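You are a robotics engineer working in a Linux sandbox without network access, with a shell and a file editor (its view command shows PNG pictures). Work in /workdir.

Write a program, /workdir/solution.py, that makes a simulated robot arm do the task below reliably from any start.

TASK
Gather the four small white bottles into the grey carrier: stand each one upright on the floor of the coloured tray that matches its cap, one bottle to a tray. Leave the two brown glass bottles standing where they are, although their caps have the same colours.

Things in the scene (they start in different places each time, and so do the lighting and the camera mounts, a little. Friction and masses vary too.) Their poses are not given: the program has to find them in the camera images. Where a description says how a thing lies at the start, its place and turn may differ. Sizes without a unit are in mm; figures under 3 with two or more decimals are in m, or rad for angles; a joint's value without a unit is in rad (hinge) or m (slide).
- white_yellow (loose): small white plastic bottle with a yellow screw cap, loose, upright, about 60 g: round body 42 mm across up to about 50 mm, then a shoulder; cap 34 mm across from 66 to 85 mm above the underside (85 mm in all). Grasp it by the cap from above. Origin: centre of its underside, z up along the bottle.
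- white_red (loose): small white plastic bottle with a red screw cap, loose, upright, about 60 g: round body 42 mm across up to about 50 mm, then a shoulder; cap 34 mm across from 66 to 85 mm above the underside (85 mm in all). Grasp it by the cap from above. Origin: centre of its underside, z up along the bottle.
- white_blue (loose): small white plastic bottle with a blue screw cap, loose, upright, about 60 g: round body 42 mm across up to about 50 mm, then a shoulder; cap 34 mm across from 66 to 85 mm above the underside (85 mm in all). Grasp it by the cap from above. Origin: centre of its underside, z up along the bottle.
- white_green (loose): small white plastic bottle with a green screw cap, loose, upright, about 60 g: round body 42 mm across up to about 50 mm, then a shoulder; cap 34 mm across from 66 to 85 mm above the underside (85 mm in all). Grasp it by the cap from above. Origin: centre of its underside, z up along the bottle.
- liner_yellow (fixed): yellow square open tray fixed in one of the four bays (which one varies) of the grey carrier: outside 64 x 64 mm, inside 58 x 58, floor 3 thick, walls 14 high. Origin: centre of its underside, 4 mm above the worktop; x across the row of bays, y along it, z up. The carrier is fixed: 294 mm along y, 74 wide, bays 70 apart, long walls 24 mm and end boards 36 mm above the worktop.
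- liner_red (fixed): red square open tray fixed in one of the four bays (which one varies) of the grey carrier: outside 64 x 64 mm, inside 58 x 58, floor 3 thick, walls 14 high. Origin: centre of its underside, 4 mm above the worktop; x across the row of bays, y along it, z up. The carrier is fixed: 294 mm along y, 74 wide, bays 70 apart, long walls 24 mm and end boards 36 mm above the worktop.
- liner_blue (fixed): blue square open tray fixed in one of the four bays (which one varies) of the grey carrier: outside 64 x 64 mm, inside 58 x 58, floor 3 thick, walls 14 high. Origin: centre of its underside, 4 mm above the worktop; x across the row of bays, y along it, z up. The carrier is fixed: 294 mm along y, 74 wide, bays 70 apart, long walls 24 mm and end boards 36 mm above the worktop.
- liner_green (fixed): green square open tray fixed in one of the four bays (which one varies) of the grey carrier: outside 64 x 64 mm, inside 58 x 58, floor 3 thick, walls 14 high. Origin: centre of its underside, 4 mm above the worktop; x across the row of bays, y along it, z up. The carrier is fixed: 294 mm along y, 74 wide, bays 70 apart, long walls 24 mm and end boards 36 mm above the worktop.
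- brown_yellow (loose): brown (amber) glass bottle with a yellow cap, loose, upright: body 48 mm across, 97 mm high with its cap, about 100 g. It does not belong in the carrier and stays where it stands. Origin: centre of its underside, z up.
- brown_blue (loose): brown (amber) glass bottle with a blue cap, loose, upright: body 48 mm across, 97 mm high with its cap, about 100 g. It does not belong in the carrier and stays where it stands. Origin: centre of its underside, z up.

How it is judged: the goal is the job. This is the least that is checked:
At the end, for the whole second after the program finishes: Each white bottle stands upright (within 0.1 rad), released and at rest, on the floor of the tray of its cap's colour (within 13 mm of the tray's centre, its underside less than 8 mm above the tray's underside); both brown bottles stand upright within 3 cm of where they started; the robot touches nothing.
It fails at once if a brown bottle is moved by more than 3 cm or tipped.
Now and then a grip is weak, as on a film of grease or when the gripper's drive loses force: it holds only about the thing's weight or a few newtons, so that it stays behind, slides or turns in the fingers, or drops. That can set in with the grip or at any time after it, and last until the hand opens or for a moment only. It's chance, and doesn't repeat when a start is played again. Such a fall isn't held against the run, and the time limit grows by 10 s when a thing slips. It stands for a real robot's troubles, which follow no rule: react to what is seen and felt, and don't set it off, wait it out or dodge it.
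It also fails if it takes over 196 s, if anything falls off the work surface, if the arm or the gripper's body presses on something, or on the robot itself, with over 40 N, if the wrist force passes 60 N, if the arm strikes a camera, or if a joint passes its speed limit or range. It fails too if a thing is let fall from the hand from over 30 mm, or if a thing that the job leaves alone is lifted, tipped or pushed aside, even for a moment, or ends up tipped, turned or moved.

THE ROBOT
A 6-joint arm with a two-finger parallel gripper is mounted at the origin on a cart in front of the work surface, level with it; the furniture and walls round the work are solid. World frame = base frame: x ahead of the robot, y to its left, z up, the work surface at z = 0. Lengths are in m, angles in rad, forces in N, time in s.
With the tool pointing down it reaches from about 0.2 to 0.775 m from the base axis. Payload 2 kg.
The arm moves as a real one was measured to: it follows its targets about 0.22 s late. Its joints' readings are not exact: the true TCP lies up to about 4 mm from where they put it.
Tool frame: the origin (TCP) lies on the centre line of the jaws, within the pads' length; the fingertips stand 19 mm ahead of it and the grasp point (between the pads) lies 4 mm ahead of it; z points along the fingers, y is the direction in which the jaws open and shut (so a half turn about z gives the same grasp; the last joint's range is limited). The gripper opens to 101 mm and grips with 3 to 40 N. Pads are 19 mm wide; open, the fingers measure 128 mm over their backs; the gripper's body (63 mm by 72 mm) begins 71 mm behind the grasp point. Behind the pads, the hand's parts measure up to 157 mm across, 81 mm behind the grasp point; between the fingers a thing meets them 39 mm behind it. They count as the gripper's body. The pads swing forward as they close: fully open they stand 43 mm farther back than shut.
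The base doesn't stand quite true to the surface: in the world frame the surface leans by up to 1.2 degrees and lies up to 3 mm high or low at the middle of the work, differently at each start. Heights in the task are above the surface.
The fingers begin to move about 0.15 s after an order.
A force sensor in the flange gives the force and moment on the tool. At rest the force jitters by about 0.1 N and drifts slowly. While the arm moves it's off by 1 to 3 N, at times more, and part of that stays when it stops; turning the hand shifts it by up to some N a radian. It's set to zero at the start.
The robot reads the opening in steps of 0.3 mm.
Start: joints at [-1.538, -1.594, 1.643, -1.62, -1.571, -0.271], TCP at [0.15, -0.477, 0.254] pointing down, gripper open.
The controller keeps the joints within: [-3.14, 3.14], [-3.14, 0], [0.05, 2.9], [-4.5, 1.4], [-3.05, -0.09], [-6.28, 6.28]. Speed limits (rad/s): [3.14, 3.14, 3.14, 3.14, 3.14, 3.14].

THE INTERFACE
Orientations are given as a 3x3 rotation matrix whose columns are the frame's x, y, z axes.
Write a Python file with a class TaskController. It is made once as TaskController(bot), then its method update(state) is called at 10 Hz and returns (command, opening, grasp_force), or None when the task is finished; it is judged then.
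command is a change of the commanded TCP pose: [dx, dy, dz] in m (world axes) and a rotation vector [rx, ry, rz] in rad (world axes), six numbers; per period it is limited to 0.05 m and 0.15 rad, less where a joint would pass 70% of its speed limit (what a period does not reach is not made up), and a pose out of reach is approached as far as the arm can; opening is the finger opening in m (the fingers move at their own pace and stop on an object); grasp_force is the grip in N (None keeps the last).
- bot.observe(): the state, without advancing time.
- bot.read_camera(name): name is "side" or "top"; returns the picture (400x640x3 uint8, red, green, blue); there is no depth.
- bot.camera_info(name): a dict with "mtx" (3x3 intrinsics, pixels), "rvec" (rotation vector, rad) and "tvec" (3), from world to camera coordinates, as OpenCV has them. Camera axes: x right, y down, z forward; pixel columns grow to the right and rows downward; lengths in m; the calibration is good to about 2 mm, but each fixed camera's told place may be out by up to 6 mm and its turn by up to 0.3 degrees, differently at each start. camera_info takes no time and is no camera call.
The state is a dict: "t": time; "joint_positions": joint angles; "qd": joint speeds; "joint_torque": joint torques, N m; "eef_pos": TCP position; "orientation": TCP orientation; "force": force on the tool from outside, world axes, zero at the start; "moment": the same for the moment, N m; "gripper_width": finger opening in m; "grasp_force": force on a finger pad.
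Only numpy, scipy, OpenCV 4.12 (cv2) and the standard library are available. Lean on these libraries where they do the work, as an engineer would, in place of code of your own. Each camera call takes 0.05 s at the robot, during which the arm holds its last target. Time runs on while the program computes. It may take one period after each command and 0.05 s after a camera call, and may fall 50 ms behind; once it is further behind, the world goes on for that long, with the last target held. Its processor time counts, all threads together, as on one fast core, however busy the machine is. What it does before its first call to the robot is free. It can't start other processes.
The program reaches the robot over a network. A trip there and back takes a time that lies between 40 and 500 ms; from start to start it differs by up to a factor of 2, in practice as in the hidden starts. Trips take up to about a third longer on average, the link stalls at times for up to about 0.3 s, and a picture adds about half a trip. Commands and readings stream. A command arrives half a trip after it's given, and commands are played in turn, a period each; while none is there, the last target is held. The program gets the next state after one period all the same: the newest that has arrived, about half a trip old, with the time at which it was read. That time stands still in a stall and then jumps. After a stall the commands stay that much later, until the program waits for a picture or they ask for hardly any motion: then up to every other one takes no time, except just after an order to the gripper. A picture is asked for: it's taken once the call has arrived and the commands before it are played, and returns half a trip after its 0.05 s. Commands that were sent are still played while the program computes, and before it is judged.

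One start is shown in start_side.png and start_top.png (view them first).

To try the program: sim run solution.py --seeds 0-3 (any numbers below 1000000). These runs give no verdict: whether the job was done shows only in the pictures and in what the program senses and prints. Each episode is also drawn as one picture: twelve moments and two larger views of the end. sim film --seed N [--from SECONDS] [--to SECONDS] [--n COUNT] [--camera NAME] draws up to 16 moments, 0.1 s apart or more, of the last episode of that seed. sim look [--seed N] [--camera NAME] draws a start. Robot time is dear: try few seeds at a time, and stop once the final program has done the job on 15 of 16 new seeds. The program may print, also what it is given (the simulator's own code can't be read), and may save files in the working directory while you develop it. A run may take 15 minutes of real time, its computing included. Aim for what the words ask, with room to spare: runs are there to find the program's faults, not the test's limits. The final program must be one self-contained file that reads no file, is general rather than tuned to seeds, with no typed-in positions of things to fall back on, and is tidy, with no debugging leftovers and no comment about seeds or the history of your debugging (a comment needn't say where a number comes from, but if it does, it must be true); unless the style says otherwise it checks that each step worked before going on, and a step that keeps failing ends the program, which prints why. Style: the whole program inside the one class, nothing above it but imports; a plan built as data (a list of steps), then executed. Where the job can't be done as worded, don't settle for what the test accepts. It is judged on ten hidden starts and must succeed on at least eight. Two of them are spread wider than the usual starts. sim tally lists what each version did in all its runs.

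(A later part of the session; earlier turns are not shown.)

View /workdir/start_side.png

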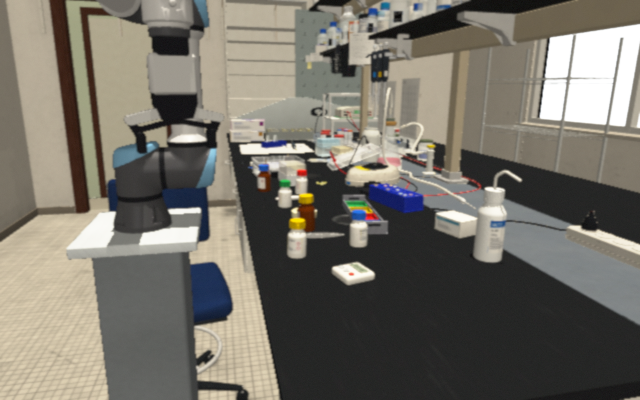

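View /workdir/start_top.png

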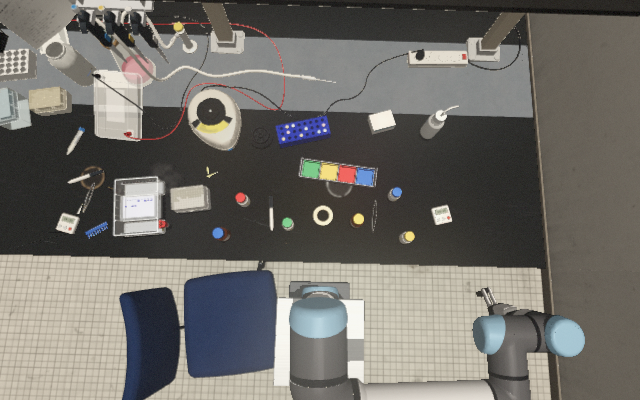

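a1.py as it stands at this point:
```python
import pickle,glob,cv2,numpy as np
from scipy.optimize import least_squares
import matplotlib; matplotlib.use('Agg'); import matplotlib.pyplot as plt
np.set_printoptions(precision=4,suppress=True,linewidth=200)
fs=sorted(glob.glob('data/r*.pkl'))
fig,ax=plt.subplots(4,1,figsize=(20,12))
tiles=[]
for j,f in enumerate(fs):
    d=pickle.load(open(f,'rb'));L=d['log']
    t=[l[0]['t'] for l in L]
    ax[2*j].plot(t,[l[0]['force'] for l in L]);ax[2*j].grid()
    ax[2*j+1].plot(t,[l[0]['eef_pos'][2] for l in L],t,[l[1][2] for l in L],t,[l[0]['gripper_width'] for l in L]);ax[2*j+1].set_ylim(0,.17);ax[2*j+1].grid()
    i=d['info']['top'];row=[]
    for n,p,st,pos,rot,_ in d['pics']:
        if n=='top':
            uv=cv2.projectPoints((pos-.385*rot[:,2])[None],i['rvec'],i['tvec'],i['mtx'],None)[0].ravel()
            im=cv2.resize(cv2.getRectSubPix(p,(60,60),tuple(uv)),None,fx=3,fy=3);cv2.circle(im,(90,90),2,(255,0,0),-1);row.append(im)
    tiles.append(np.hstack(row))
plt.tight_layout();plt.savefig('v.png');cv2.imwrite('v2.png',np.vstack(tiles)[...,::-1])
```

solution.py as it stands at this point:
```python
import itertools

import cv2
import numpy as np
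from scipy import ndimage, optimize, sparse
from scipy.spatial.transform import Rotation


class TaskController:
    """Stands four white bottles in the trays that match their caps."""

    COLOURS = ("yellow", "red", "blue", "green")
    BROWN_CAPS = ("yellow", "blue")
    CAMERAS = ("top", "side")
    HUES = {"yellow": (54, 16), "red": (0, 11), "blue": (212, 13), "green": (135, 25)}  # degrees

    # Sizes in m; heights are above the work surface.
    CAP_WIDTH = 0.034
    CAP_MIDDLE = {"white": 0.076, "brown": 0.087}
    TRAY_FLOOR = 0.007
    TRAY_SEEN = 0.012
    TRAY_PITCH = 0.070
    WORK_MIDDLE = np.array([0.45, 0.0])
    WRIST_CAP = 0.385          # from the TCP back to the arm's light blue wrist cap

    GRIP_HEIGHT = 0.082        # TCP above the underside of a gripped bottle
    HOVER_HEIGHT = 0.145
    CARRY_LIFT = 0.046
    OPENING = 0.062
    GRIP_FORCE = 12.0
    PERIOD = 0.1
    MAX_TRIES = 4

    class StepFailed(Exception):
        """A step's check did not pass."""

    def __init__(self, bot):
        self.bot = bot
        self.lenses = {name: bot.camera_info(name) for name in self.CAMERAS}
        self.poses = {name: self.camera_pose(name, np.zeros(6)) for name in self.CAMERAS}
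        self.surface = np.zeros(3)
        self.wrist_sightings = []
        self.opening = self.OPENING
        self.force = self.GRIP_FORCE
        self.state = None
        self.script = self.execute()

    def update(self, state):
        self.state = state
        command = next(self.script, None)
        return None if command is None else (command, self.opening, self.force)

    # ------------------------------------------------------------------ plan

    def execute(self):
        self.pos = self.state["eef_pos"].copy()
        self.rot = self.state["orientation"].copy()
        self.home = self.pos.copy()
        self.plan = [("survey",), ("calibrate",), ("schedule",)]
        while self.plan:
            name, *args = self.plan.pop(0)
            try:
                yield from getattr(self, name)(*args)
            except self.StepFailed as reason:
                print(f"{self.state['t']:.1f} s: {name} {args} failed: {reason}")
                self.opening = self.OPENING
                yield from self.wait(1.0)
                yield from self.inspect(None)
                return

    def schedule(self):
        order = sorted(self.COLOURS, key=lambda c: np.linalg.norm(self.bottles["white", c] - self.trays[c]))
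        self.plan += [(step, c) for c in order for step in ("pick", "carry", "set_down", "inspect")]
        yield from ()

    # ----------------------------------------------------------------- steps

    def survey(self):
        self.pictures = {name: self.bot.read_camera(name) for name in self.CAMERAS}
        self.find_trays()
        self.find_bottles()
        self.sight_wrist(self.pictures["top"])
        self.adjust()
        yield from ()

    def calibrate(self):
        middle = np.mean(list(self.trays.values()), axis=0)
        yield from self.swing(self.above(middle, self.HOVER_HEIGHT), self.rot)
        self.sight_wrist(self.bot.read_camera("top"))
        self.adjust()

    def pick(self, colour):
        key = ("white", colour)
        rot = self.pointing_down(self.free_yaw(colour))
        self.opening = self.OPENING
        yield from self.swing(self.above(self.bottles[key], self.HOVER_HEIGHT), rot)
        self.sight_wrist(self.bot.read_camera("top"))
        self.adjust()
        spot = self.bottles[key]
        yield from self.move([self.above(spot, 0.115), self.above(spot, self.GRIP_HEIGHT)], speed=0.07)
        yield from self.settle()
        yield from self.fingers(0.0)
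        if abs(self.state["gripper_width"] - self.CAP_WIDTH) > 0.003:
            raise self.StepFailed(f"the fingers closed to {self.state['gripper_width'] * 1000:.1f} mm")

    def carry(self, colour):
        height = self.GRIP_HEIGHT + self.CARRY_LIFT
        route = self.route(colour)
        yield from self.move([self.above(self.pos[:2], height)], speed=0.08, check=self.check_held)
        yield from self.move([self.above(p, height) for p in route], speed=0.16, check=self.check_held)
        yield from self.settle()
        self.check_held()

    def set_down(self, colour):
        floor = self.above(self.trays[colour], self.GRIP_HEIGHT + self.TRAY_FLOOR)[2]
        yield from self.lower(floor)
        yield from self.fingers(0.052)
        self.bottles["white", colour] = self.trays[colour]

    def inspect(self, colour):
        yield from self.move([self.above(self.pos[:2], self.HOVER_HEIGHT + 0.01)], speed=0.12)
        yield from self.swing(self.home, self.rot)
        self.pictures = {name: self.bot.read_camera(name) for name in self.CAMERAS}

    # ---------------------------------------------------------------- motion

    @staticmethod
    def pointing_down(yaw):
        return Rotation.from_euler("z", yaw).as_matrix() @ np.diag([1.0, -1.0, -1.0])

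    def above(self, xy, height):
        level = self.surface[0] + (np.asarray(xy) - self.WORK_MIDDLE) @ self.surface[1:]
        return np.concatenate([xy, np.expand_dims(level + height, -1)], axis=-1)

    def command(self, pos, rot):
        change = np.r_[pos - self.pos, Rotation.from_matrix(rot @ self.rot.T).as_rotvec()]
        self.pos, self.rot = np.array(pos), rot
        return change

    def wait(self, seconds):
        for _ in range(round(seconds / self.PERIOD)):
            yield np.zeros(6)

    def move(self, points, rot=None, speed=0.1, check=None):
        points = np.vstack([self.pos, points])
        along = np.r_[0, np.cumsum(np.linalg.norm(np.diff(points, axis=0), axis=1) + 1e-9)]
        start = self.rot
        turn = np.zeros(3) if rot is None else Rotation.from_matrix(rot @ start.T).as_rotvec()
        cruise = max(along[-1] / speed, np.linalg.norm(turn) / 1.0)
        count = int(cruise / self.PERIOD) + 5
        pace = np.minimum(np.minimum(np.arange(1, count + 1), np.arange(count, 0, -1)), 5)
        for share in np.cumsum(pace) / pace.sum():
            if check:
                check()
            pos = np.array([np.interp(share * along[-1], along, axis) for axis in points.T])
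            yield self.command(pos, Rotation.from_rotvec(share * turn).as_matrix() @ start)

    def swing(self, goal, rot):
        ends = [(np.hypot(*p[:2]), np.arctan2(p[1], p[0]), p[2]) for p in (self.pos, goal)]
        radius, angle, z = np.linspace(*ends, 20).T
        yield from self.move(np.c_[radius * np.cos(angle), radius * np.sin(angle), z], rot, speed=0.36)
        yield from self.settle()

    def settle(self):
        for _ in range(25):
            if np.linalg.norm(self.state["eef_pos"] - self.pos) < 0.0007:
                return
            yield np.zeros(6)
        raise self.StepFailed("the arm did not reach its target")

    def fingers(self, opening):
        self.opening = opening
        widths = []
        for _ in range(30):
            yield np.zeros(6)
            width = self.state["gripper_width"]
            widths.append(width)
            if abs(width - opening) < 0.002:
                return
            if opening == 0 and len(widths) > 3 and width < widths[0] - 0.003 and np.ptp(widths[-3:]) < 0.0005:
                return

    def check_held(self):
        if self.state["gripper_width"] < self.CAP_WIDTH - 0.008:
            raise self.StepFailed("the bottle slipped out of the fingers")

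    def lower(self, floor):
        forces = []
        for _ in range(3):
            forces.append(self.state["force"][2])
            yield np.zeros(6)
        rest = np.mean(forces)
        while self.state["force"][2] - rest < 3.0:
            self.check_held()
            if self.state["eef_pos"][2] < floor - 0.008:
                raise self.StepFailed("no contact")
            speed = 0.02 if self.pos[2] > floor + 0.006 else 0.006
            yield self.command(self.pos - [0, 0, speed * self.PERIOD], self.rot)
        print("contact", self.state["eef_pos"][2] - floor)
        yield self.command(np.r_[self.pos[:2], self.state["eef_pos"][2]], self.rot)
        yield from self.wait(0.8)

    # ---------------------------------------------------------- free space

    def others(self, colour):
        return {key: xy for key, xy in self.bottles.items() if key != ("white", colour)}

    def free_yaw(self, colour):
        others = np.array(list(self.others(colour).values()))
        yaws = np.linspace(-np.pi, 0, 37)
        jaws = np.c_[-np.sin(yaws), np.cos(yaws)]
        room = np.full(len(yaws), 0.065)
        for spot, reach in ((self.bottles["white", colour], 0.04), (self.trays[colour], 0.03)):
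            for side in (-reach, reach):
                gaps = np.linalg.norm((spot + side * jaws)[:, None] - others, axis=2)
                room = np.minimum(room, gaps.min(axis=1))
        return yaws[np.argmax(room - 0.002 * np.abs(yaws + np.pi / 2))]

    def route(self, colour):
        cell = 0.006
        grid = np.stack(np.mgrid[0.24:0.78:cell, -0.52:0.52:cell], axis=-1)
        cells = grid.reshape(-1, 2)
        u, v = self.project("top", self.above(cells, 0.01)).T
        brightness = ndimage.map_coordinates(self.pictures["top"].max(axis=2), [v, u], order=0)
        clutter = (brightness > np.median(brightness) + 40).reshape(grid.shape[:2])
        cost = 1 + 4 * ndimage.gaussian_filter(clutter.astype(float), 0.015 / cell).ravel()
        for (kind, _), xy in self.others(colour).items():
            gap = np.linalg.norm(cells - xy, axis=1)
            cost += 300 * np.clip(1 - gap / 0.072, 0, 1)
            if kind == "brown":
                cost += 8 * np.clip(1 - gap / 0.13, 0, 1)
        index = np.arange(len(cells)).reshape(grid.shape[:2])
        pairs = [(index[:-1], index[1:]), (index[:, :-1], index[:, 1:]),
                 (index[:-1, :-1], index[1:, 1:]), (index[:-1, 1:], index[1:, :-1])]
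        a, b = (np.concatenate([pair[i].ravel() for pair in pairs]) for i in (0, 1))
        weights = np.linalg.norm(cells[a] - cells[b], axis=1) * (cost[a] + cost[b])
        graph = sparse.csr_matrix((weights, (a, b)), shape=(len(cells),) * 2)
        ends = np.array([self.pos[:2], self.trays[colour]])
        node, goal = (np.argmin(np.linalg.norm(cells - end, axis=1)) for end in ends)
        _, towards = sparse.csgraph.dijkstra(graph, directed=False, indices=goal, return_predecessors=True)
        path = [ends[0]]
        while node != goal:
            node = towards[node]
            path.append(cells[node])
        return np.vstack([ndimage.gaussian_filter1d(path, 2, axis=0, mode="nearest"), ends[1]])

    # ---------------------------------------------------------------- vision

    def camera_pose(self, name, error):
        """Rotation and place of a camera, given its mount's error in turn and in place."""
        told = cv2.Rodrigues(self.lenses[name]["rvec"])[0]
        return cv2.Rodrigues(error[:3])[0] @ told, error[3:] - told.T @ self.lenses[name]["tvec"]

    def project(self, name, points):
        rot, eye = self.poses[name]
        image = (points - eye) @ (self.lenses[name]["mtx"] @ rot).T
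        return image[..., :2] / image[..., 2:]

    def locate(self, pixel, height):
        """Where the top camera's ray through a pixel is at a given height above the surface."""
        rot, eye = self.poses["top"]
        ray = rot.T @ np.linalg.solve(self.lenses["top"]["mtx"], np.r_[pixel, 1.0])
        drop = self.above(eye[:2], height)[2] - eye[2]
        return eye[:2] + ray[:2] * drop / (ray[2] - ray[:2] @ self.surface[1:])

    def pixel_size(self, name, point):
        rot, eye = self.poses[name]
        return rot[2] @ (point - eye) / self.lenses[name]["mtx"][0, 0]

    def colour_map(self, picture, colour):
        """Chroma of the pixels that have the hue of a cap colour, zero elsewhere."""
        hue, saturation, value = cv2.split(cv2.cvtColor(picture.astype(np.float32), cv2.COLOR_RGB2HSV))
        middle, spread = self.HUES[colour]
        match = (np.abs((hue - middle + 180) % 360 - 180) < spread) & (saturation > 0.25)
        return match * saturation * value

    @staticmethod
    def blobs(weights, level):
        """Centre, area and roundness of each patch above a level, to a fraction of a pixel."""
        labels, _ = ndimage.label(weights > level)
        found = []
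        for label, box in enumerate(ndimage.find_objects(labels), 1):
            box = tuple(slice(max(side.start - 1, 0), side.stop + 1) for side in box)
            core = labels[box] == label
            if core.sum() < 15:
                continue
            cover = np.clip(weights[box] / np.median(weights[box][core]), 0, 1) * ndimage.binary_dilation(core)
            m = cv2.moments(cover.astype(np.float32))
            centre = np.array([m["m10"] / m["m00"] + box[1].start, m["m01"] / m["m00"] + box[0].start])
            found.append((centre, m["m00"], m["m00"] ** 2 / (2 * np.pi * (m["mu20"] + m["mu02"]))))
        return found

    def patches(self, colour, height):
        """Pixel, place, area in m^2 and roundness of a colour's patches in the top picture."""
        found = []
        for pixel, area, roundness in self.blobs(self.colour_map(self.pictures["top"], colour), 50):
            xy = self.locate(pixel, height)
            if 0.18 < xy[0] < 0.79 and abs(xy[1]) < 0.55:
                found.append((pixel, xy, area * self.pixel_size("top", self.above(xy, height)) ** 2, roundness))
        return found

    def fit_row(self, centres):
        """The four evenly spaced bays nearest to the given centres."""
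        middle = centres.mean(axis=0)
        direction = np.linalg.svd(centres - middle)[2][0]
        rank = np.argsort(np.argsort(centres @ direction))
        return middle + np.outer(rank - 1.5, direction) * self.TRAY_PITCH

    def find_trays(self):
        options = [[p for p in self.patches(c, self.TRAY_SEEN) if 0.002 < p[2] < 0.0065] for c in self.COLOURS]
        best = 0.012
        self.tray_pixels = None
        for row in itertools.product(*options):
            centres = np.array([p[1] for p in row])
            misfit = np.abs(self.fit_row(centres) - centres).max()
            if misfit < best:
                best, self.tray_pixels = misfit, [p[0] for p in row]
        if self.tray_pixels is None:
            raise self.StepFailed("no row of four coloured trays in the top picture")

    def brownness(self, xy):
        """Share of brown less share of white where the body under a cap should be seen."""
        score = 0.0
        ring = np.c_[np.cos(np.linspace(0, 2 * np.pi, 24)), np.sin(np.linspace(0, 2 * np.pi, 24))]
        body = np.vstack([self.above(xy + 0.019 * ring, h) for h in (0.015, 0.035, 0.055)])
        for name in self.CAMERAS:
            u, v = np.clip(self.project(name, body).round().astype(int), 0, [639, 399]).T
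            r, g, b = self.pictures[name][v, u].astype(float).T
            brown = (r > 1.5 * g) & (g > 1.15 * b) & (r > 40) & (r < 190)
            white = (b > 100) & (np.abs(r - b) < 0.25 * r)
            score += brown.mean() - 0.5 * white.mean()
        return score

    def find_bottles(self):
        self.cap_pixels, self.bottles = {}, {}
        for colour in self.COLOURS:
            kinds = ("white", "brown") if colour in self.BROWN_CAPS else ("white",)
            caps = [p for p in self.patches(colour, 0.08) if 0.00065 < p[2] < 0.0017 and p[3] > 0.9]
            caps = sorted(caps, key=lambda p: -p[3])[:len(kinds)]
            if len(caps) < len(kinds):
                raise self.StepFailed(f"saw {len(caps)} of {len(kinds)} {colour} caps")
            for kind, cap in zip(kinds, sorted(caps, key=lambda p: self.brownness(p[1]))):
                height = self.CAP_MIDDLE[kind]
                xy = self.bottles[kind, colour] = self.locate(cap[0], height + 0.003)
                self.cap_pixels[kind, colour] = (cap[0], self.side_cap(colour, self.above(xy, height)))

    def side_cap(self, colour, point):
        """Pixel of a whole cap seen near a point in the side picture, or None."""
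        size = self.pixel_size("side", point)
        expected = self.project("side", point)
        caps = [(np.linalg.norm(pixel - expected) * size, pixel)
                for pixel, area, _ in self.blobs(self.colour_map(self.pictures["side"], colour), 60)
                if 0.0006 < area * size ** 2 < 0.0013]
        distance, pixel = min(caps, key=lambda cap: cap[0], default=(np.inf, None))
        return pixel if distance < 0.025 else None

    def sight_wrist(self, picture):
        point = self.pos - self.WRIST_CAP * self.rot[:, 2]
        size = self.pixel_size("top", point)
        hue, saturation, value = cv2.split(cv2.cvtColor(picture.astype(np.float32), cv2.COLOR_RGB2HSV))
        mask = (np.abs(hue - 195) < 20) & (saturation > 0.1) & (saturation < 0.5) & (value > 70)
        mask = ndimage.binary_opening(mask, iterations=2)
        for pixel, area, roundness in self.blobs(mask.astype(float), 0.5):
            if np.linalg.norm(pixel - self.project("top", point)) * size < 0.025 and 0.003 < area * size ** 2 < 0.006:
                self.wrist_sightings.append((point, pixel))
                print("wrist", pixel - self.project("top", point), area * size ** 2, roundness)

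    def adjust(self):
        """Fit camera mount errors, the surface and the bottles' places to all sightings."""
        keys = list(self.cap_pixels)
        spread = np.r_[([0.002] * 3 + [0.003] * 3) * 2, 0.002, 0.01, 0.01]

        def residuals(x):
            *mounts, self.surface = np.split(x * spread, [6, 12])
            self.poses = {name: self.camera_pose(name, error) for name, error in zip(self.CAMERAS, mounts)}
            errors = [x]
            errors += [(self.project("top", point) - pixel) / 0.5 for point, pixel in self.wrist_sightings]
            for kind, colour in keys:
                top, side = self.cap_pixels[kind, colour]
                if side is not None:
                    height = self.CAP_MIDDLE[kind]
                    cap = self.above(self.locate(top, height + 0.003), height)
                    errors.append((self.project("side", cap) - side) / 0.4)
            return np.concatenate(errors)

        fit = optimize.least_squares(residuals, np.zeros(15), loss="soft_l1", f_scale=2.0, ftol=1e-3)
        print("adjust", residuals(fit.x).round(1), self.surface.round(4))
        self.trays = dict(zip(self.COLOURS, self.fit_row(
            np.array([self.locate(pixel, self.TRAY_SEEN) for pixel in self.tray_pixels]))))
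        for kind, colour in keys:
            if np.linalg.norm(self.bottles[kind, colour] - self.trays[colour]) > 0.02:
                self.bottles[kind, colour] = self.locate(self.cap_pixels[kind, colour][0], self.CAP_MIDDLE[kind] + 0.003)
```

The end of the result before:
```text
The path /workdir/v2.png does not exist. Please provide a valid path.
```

```bash
cd /workdir; cat > plot.py <<'E'
import pickle,sys,cv2,numpy as np
def plot(f,t0=0,t1=None):
    L=pickle.load(open(f,'rb'))['log'];t=np.array([l[0]['t'] for l in L]);t1=t1 or t[-1]
    im=np.full((500,1900,3),255,np.uint8)
    def ln(y,lo,hi,top,h,c): cv2.polylines(im,[np.c_[(t-t0)/(t1-t0)*1900,top+h*(1-np.clip((np.array(y)-lo)/(hi-lo),0,1))].astype(np.int32)],False,c)
    for v in range(-10,41,10): ln(t*0+v,-10,40,0,250,(220,)*3)
    for v in np.arange(0,.17,.02): ln(t*0+v,0,.16,250,250,(235,)*3)
    for k,c in enumerate([(0,0,255),(0,160,0),(255,0,0)]): ln([l[0]['force'][k] for l in L],-10,40,0,250,c)
    ln([l[0]['grasp_force'] for l in L],-10,40,0,250,(0,0,0))
    ln([l[0]['eef_pos'][2] for l in L],0,.16,250,250,(255,0,0));ln([l[1][2] for l in L],0,.16,250,250,(0,0,255));ln([l[0]['gripper_width'] for l in L],0,.16,250,250,(0,0,0))
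    for s in np.arange(np.ceil(t0),t1,5): cv2.putText(im,'%d'%s,(int((s-t0)/(t1-t0)*1900),495),0,.4,(0,0,0))
    return im
if __name__=='__main__': cv2.imwrite('v.png',np.vstack([plot(f) for f in sys.argv[1:]]))
E
python3 plot.py data/r*.pkl
cat > a1.py <<'E'
import pickle,glob,cv2,numpy as np
from scipy.optimize import least_squares
from scipy import ndimage
from solution import TaskController as T
np.set_printoptions(precision=4,suppress=True,linewidth=200)
tiles=[];obs=[]
for j,f in enumerate(sorted(glob.glob('data/r*.pkl'))):
    d=pickle.load(open(f,'rb'))
    i=d['info']['top'];row=[]
    for n,p,st,pos,rot,_ in d['pics']:
        if n=='top':
            uv=cv2.projectPoints((pos-.40*rot[:,2])[None],i['rvec'],i['tvec'],i['mtx'],None)[0].ravel()
            im=cv2.resize(cv2.getRectSubPix(p,(60,60),tuple(uv)),None,fx=3,fy=3);cv2.circle(im,(90,90),2,(255,0,0),-1);row.append(im)
            h,s,v=cv2.split(cv2.cvtColor(p.astype(np.float32),cv2.COLOR_RGB2HSV))
            m=ndimage.binary_opening((abs(h-195)<20)&(s>.1)&(s<.5)&(v>70),iterations=2)
            b=min(T.blobs(m.astype(float),.5),key=lambda b:np.linalg.norm(b[0]-uv))
            print(j,pos,b[0]-uv,b[1:])
            if pos[0]>.2: obs.append((j,pos,st['joint_positions'][0],b[0],i))
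    tiles.append(np.hstack(row))
cv2.imwrite('v2.png',np.vstack(tiles)[...,::-1])
N=j+1
def res(x):
    r=[x[3:]]
    for j,pos,q,px,i in obs:
        e=x[3+6*j:9+6*j]*([.002]*3+[.003]*3)
        R=cv2.Rodrigues(i['rvec'])[0];eye=-R.T@i['tvec']+e[3:];R=cv2.Rodrigues(e[:3])[0]@R
        P=pos+[x[1]*np.cos(q)-x[2]*np.sin(q),x[1]*np.sin(q)+x[2]*np.cos(q),x[0]]
        u=i['mtx']@R@(P-eye); r.append((u[:2]/u[2]-px)/.3)
    return np.concatenate(r)
o=least_squares(res,np.r_[.4,np.zeros(2+6*N)],x_scale='jac');print(o.x,res(o.x)[6*N:]*.3, np.sqrt(np.diag(np.linalg.inv(o.jac.T@o.jac)))[:3])
E
python3 a1.py
```

View /workdir/v.png

View /workdir/v2.png

```text
0 [ 0.1496 -0.4771  0.254 ] [-22.2695  -4.9456] (1366.0, 0.9807277795357859)
0 [ 0.6781 -0.0112  0.1418] [-3.6095 10.66  ] (755.0, 0.9970932650706578)
0 [0.5901 0.0129 0.1436] [-2.8581  9.1387] (778.0, 0.9978765014641221)
0 [ 0.1496 -0.4771  0.254 ] [-22.2668  -4.9171] (1366.0, 0.9813031820837853)
0 [ 0.5314 -0.099   0.1442] [-5.7342  7.6968] (788.0, 0.9977389690747052)
0 [ 0.1496 -0.4771  0.254 ] [-22.2833  -4.9474] (1368.0, 0.9805570528034289)
0 [ 0.5738 -0.2752  0.1447] [-10.1155   8.0995] (811.0, 0.9964595560836947)
0 [ 0.1496 -0.4771  0.254 ] [-22.2757  -4.9319] (1367.0, 0.9809217066900323)
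0 [0.4968 0.3635 0.1429] [5.8946 6.458 ] (877.0, 0.9910237167517641)
0 [ 0.1496 -0.4771  0.254 ] [-22.2629  -4.9308] (1365.0, 0.9810969957028287)
1 [ 0.1496 -0.4771  0.254 ] [-18.8807  -7.06  ] (1471.0, 0.9778251585416546)
1 [0.6204 0.0249 0.1458] [-0.1382  6.1681] (768.0, 0.9977746926576115)
1 [0.6049 0.2504 0.1491] [4.7194 5.7691] (785.0, 0.9932114430187592)
1 [ 0.1496 -0.4771  0.254 ] [-18.8474  -7.0807] (1469.0, 0.9770423551782336)
1 [ 0.4649 -0.0845  0.1445] [-3.0716  3.4308] (811.0, 0.9984207308142344)
1 [ 0.1496 -0.4771  0.254 ] [-18.8677  -7.0691] (1470.0, 0.9776727536591568)
1 [ 0.6125 -0.3386  0.1426] [-8.3984  5.5813] (813.0, 0.9948137292567732)
1 [ 0.1496 -0.4771  0.254 ] [-18.867   -7.0678] (1470.0, 0.9776456857388373)
1 [0.6433 0.3178 0.1497] [5.9396 6.5485] (786.0, 0.9899681688980462)
1 [ 0.1496 -0.4771  0.254 ] [-18.8663  -7.0501] (1470.0, 0.9780929494832933)
[ 0.3583 -0.0051 -0.0002 -0.4611 -0.984  -0.116   0.3939 -1.5996  0.5961  0.8536 -0.3234 -0.0142 -1.2509 -0.0844 -0.5961] [ 0.2305 -0.1662 -0.0624 -0.2721 -0.1333 -0.0662  0.0527  0.2259  0.0328  0.236  -0.1849  0.032  -0.0081  0.162  -0.0505 -0.1498  0.1381  0.0944  0.1135 -0.0363] [0.0034 0.002  0.001 ]
```

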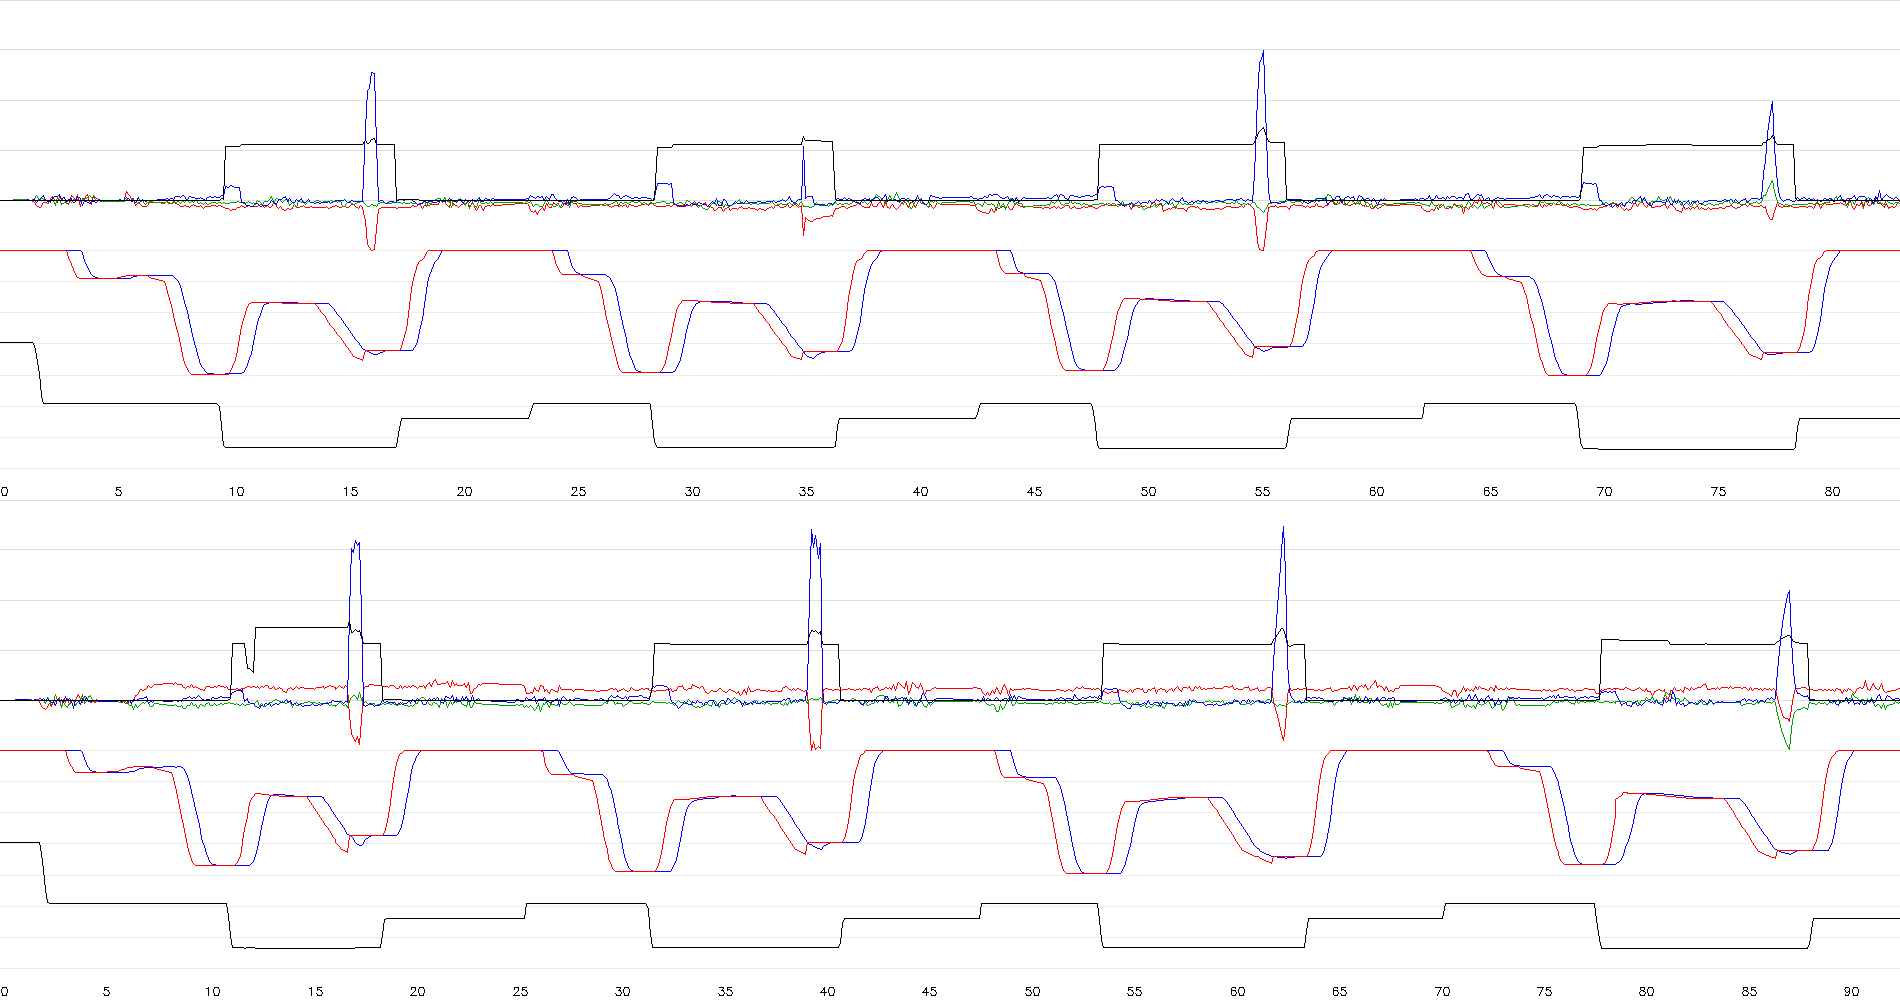

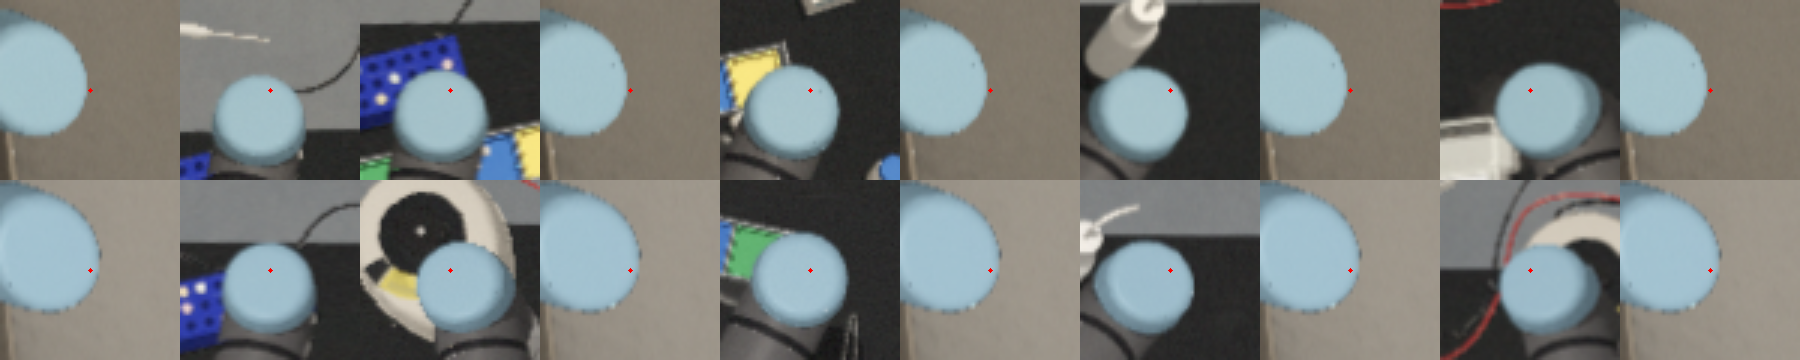

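```bash
cd /workdir; mkdir -p data/old; mv data/r*.pkl data/old; python3 - <<'E'
s=open('solution.py').read()
s=s.replace('''    WRIST_CAP = 0.385          # from the TCP back to the arm's light blue wrist cap
''','''    WRIST_CAP = (0.358, -0.004)  # the arm's light blue wrist cap: above the TCP, and outwards along the arm
''')
s=s.replace('''        point = self.pos - self.WRIST_CAP * self.rot[:, 2]
''','''        heading = self.state["joint_positions"][0]
        up, out = self.WRIST_CAP
        point = self.pos + [out * np.cos(heading), out * np.sin(heading), up]
''')
s=s.replace('''        self.sight_wrist(self.pictures["top"])
''','')
s=s.replace('''        print("adjust", residuals(fit.x).round(1), self.surface.round(4))''','''        residuals(fit.x)''')
open('solution.py','w').write(s)
E
cat > pinch.py <<'E'

_B2=TaskController
class TaskController(_B2):
    def schedule(s):
        s.plan+=[('pinch',c) for c in sorted(s.COLOURS,key=lambda c:-s.bottles['white',c][1])]+[('inspect',None)]
        yield from ()
    def pinch(s,c):
        gap=min(np.linalg.norm(v-s.bottles['white',c]) for v in s.others(c).values())
        if gap<0.085: return
        yield from s.pick(c)
        s.bot.read_camera('side')
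        s.force=5.
        yield from s.wait(0.8); print(s.state['grasp_force'],s.state['gripper_width'])
        s.force=12.
        yield from s.fingers(0.056)
        yaw=np.arctan2(s.rot[1,0],s.rot[0,0])
        yield from s.move([s.pos],s.pointing_down(yaw+np.pi/2)); yield from s.wait(0.5)
        yield from s.fingers(0.); yield from s.fingers(0.056)
        s.truth=getattr(s,'truth',[])+[(c,s.pos.copy())]; print('TRUTH',c,s.pos)
        s.trays['truth_'+c]=0
        s.pics.append(('truth',c,s.state,s.pos.copy(),s.rot.copy(),0))
        yield from s.move([s.above(s.pos[:2],0.15)])
E
cat solution.py devtail.py pinch.py > dev.py; time sim run dev.py --seeds 2-5
```

```text
seed 2: ran (60.42 s, 0.11 s of it while the program computed)
  peaks (forces smoothed over 0.04 s; joint_speed as a share of its limit): {'wrist_N': 2.71, 'joint_speed': 0.33}
  printed:
    wrist [-1.35741037 -1.43413484] 0.004704467354962393 0.9972074373836364
    wrist [-0.61691624 -0.1254257 ] 0.004912861996343983 0.9917909364194565
    6.812611520290375 0.033516000000000004
    TRUTH blue [0.58790166 0.3676372  0.08912177]
    wrist [0.66400644 0.26736476] 0.004856892659911538 0.9905253555054995
    6.7189208418130875 0.033516000000000004
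    TRUTH yellow [0.40889865 0.35240463 0.0877194 ]
    wrist [-0.00029353  0.07474224] 0.004676625202441845 0.9965331930596413
    6.622569635510445 0.033516000000000004
    TRUTH green [0.53871787 0.08491018 0.0845355 ]
    wrist [ 0.23641844 -0.84780763] 0.004970283394766984 0.99403056399536
    7.284089550375938 0.033516000000000004
    TRUTH red [ 0.56754136 -0.4454122   0.07650777]
    /workdir/data/r1799216498992.pkl
seed 3: ran (62.32 s, 0.07 s of it while the program computed)
  peaks (forces smoothed over 0.04 s; joint_speed as a share of its limit): {'wrist_N': 2.63, 'joint_speed': 0.35}
  printed:
    wrist [ 0.31922027 -0.39316981] 0.0046978746637231375 0.9979059808156394
    wrist [ 0.49171746 -0.18696986] 0.004871902534347353 0.9939654834285915
    7.01330803334713 0.033516000000000004
    TRUTH blue [0.45288685 0.28026108 0.0831322 ]
    wrist [-0.08852791  0.40749635] 0.00477356088944063 0.9909195826085591
    4.906653240323067 0.033516000000000004
    TRUTH green [0.53406296 0.253309   0.08358933]
    wrist [ 0.25066067 -0.57261563] 0.004977170320721078 0.9963148649757412
    6.844788417220116 0.033516000000000004
    TRUTH red [ 0.35175163 -0.3222516   0.07806789]
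    wrist [ 0.00793511 -0.54908169] 0.004976662383174265 0.9960069248390895
    7.294848610563349 0.033858
    TRUTH yellow [ 0.49737009 -0.35690219  0.07889807]
    /workdir/data/r1799216508961.pkl
seed 4: ran (65.52 s, 0.11 s of it while the program computed)
  peaks (forces smoothed over 0.04 s; joint_speed as a share of its limit): {'wrist_N': 3.34, 'joint_speed': 0.31}
  printed:
    wrist [-0.60639668  0.86067526] 0.0046002449694408 0.9975858901168343
    wrist [0.17926986 0.18954378] 0.004684489438736811 0.993284686385011
    7.360105141997337 0.033516000000000004
    TRUTH yellow [0.63187658 0.25867299 0.07936614]
    wrist [ 0.09771859 -0.2805297 ] 0.004746622830846663 0.9986870743904346
    5.344841703772545 0.033516000000000004
    TRUTH blue [0.43213909 0.13553567 0.08275909]
    wrist [-0.48757741 -0.23734433] 0.004652289103257823 0.9991597408603569
    7.084523141384125 0.033516000000000004
    TRUTH red [ 0.50194739 -0.10816209  0.08208469]
    wrist [-0.45346653 -0.64780912] 0.004972446569385678 0.9945455500415508
    6.252005696296692 0.033516000000000004
    TRUTH green [ 0.33959529 -0.3241075   0.0851928 ]
    /workdir/data/r1799216523737.pkl
seed 5: ran (60.68 s, 0.11 s of it while the program computed)
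  peaks (forces smoothed over 0.04 s; joint_speed as a share of its limit): {'wrist_N': 2.51, 'joint_speed': 0.31}
  printed:
    wrist [0.11678469 0.57881285] 0.00452744836822118 0.9975215534204972
    wrist [ 0.20634287 -0.03615385] 0.004711219416145324 0.9965046097297293
    6.775526851415634 0.033516000000000004
    TRUTH green [0.59019736 0.15698127 0.08561097]
    wrist [0.04955393 0.23832589] 0.004558123496352608 0.9979640203784471
    5.576821267604828 0.033516000000000004
    TRUTH yellow [0.54588586 0.04480807 0.08344169]
    wrist [-0.38363406 -0.38626994] 0.004677889311079405 0.9988091253657256
    2.466837465763092 0.033858
    TRUTH red [ 0.54604852 -0.25880677  0.07753893]
    wrist [ 0.09249991 -0.41910366] 0.004817344703635637 0.996439814223255
    6.705504879355431 0.033516000000000004
    TRUTH blue [ 0.58156874 -0.4037627   0.07459368]
    /workdir/data/r1799216515690.pkl
seed 2 drawn, picture: /workdir/pics/film_9_2.png
seed 3 drawn, picture: /workdir/pics/film_9_3.png
seed 4 drawn, picture: /workdir/pics/film_9_4.png
seed 5 drawn, picture: /workdir/pics/film_9_5.png
4 run

real	2m32.721s
user	0m0.043s
sys	0m0.020s
```

```bash
cd /workdir; mkdir -p data/pinch; mv data/r*.pkl data/pinch; cat > a2.py <<'E'
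import pickle,glob,cv2,numpy as np
from scipy.optimize import least_squares
from scipy import ndimage
from solution import TaskController as T
np.set_printoptions(precision=4,suppress=True,linewidth=200)
class B:
    def __init__(s,d): s.d=d
    def camera_info(s,n): return s.d['info'][n]
obs=[];tiles=[]
for j,f in enumerate(sorted(glob.glob('data/pinch/r*.pkl'))):
    d=pickle.load(open(f,'rb'));t=T(B(d));t.poses=d['poses'];t.surface=d['surface'];print(t.surface)
    i=d['info']['top'];row=[]
    t.pictures={n:p for n,p,*_ in d['pics'][-2:]}
    t.find_bottles()
    for n,p,st,pos,rot,_ in d['pics']:
        if n=='top' and pos[0]>.2:
            uv=t.project('top',pos+[0,0,.358])
            h,s,v=cv2.split(cv2.cvtColor(p.astype(np.float32),cv2.COLOR_RGB2HSV))
            m=ndimage.binary_opening((abs(h-195)<20)&(s>.1)&(s<.5)&(v>70),iterations=2)
            b=min(T.blobs(m.astype(float),.5),key=lambda b:np.linalg.norm(b[0]-uv))
            obs.append((j,pos,st['joint_positions'][0],b[0],i))
        if n=='truth':
            print(j,p,pos,((t.bottles['white',p]-pos[:2])*1000).round(1))
            obs.append((j,pos-[0,0,.003],None,t.cap_pixels['white',p][0],i))
        if n=='side' and pos[0]>.2:
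            uv=t.project('side',pos);row.append(cv2.resize(cv2.getRectSubPix(p,(56,56),tuple(uv)),None,fx=7,fy=7,interpolation=cv2.INTER_CUBIC))
    tiles.append(np.hstack(row))
cv2.imwrite('v.png',np.vstack(tiles)[...,::-1])
N=j+1
def res(x):
    r=[x[3:]]
    for j,pos,q,px,i in obs:
        e=x[3+6*j:9+6*j]*([.002]*3+[.003]*3)
        R=cv2.Rodrigues(i['rvec'])[0];eye=-R.T@i['tvec']+e[3:];R=cv2.Rodrigues(e[:3])[0]@R
        P=pos if q is None else pos+[x[1]*np.cos(q)-x[2]*np.sin(q),x[1]*np.sin(q)+x[2]*np.cos(q),x[0]]
        u=i['mtx']@R@(P-eye); r.append((u[:2]/u[2]-px)/.3)
    return np.concatenate(r)
o=least_squares(res,np.r_[.4,np.zeros(2+6*N)],x_scale='jac');print(o.x,res(o.x)[6*N:]*.3, np.sqrt(np.diag(np.linalg.inv(o.jac.T@o.jac)))[:3])
E
python3 a2.py
```

View /workdir/v.png

```text
[0.0006 0.0062 0.0153]
0 blue [0.5879 0.3676 0.0891] [0.5 0.5]
0 yellow [0.4089 0.3524 0.0877] [0.2 0.3]
0 green [0.5387 0.0849 0.0845] [-0.3  0.9]
0 red [ 0.5675 -0.4454  0.0765] [ 0.2 -0.3]
[-0.0009  0.0078  0.0073]
1 blue [0.4529 0.2803 0.0831] [0.6 0.4]
1 green [0.5341 0.2533 0.0836] [-6.  -0.6]
1 red [ 0.3518 -0.3223  0.0781] [-0.1 -0. ]
1 yellow [ 0.4974 -0.3569  0.0789] [-0.5 -0.5]
[ 0.0006 -0.0007  0.0196]
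2 green [0.5902 0.157  0.0856] [-0.2  0. ]
2 yellow [0.5459 0.0448 0.0834] [-0.2  0.2]
2 red [ 0.546  -0.2588  0.0775] [ 1.4 -0. ]
2 blue [ 0.5816 -0.4038  0.0746] [0.2 0.1]
[ 0.0008 -0.0159 -0.0019]
3 yellow [0.6319 0.2587 0.0794] [-0.1 -0.3]
3 blue [0.4321 0.1355 0.0828] [ 1.4 -0.6]
3 red [ 0.5019 -0.1082  0.0821] [-0.2 -0.6]
3 green [ 0.3396 -0.3241  0.0852] [-1.3 -0.5]
[ 0.3571 -0.0038  0.0003  0.8936 -0.5755 -0.5989 -0.9774 -0.2942 -1.0567 -0.8338  0.3789 -1.9552 -0.8717  0.65   -0.5324  0.107  -0.5098 -0.1454  0.0698  0.1016  0.8877 -0.7    -0.231   1.1579
  0.7828 -0.6566  1.5297] [ 0.1245 -0.0602  0.2762  0.2307  0.0494  0.1118 -0.4084 -0.0824  0.0375  0.0843 -0.0156 -0.2422  0.2217 -0.1382 -0.1175  0.2815 -0.0438 -0.1152  0.0158  0.0478 -0.1082  0.2991  0.1604  0.4993
  0.1093 -0.1811 -0.1095 -1.2739 -0.0444 -0.0109  0.1237  0.1788 -0.0912  0.2734 -0.0661  0.0504 -0.0756 -0.163  -0.1211  0.1562  0.0155  0.0018 -0.0765 -0.2342  0.1006 -0.0329  0.2103  0.0385
  0.074   0.2699 -0.1228  0.0997  0.0655 -0.1146 -0.1348 -0.1534  0.0281  0.0225  0.0203  0.0413 -0.0782 -0.034  -0.0282  0.4281  0.1165 -0.031  -0.0481 -0.0733  0.1675  0.1379 -0.0306 -0.4275] [0.0018 0.0008 0.0004]
```

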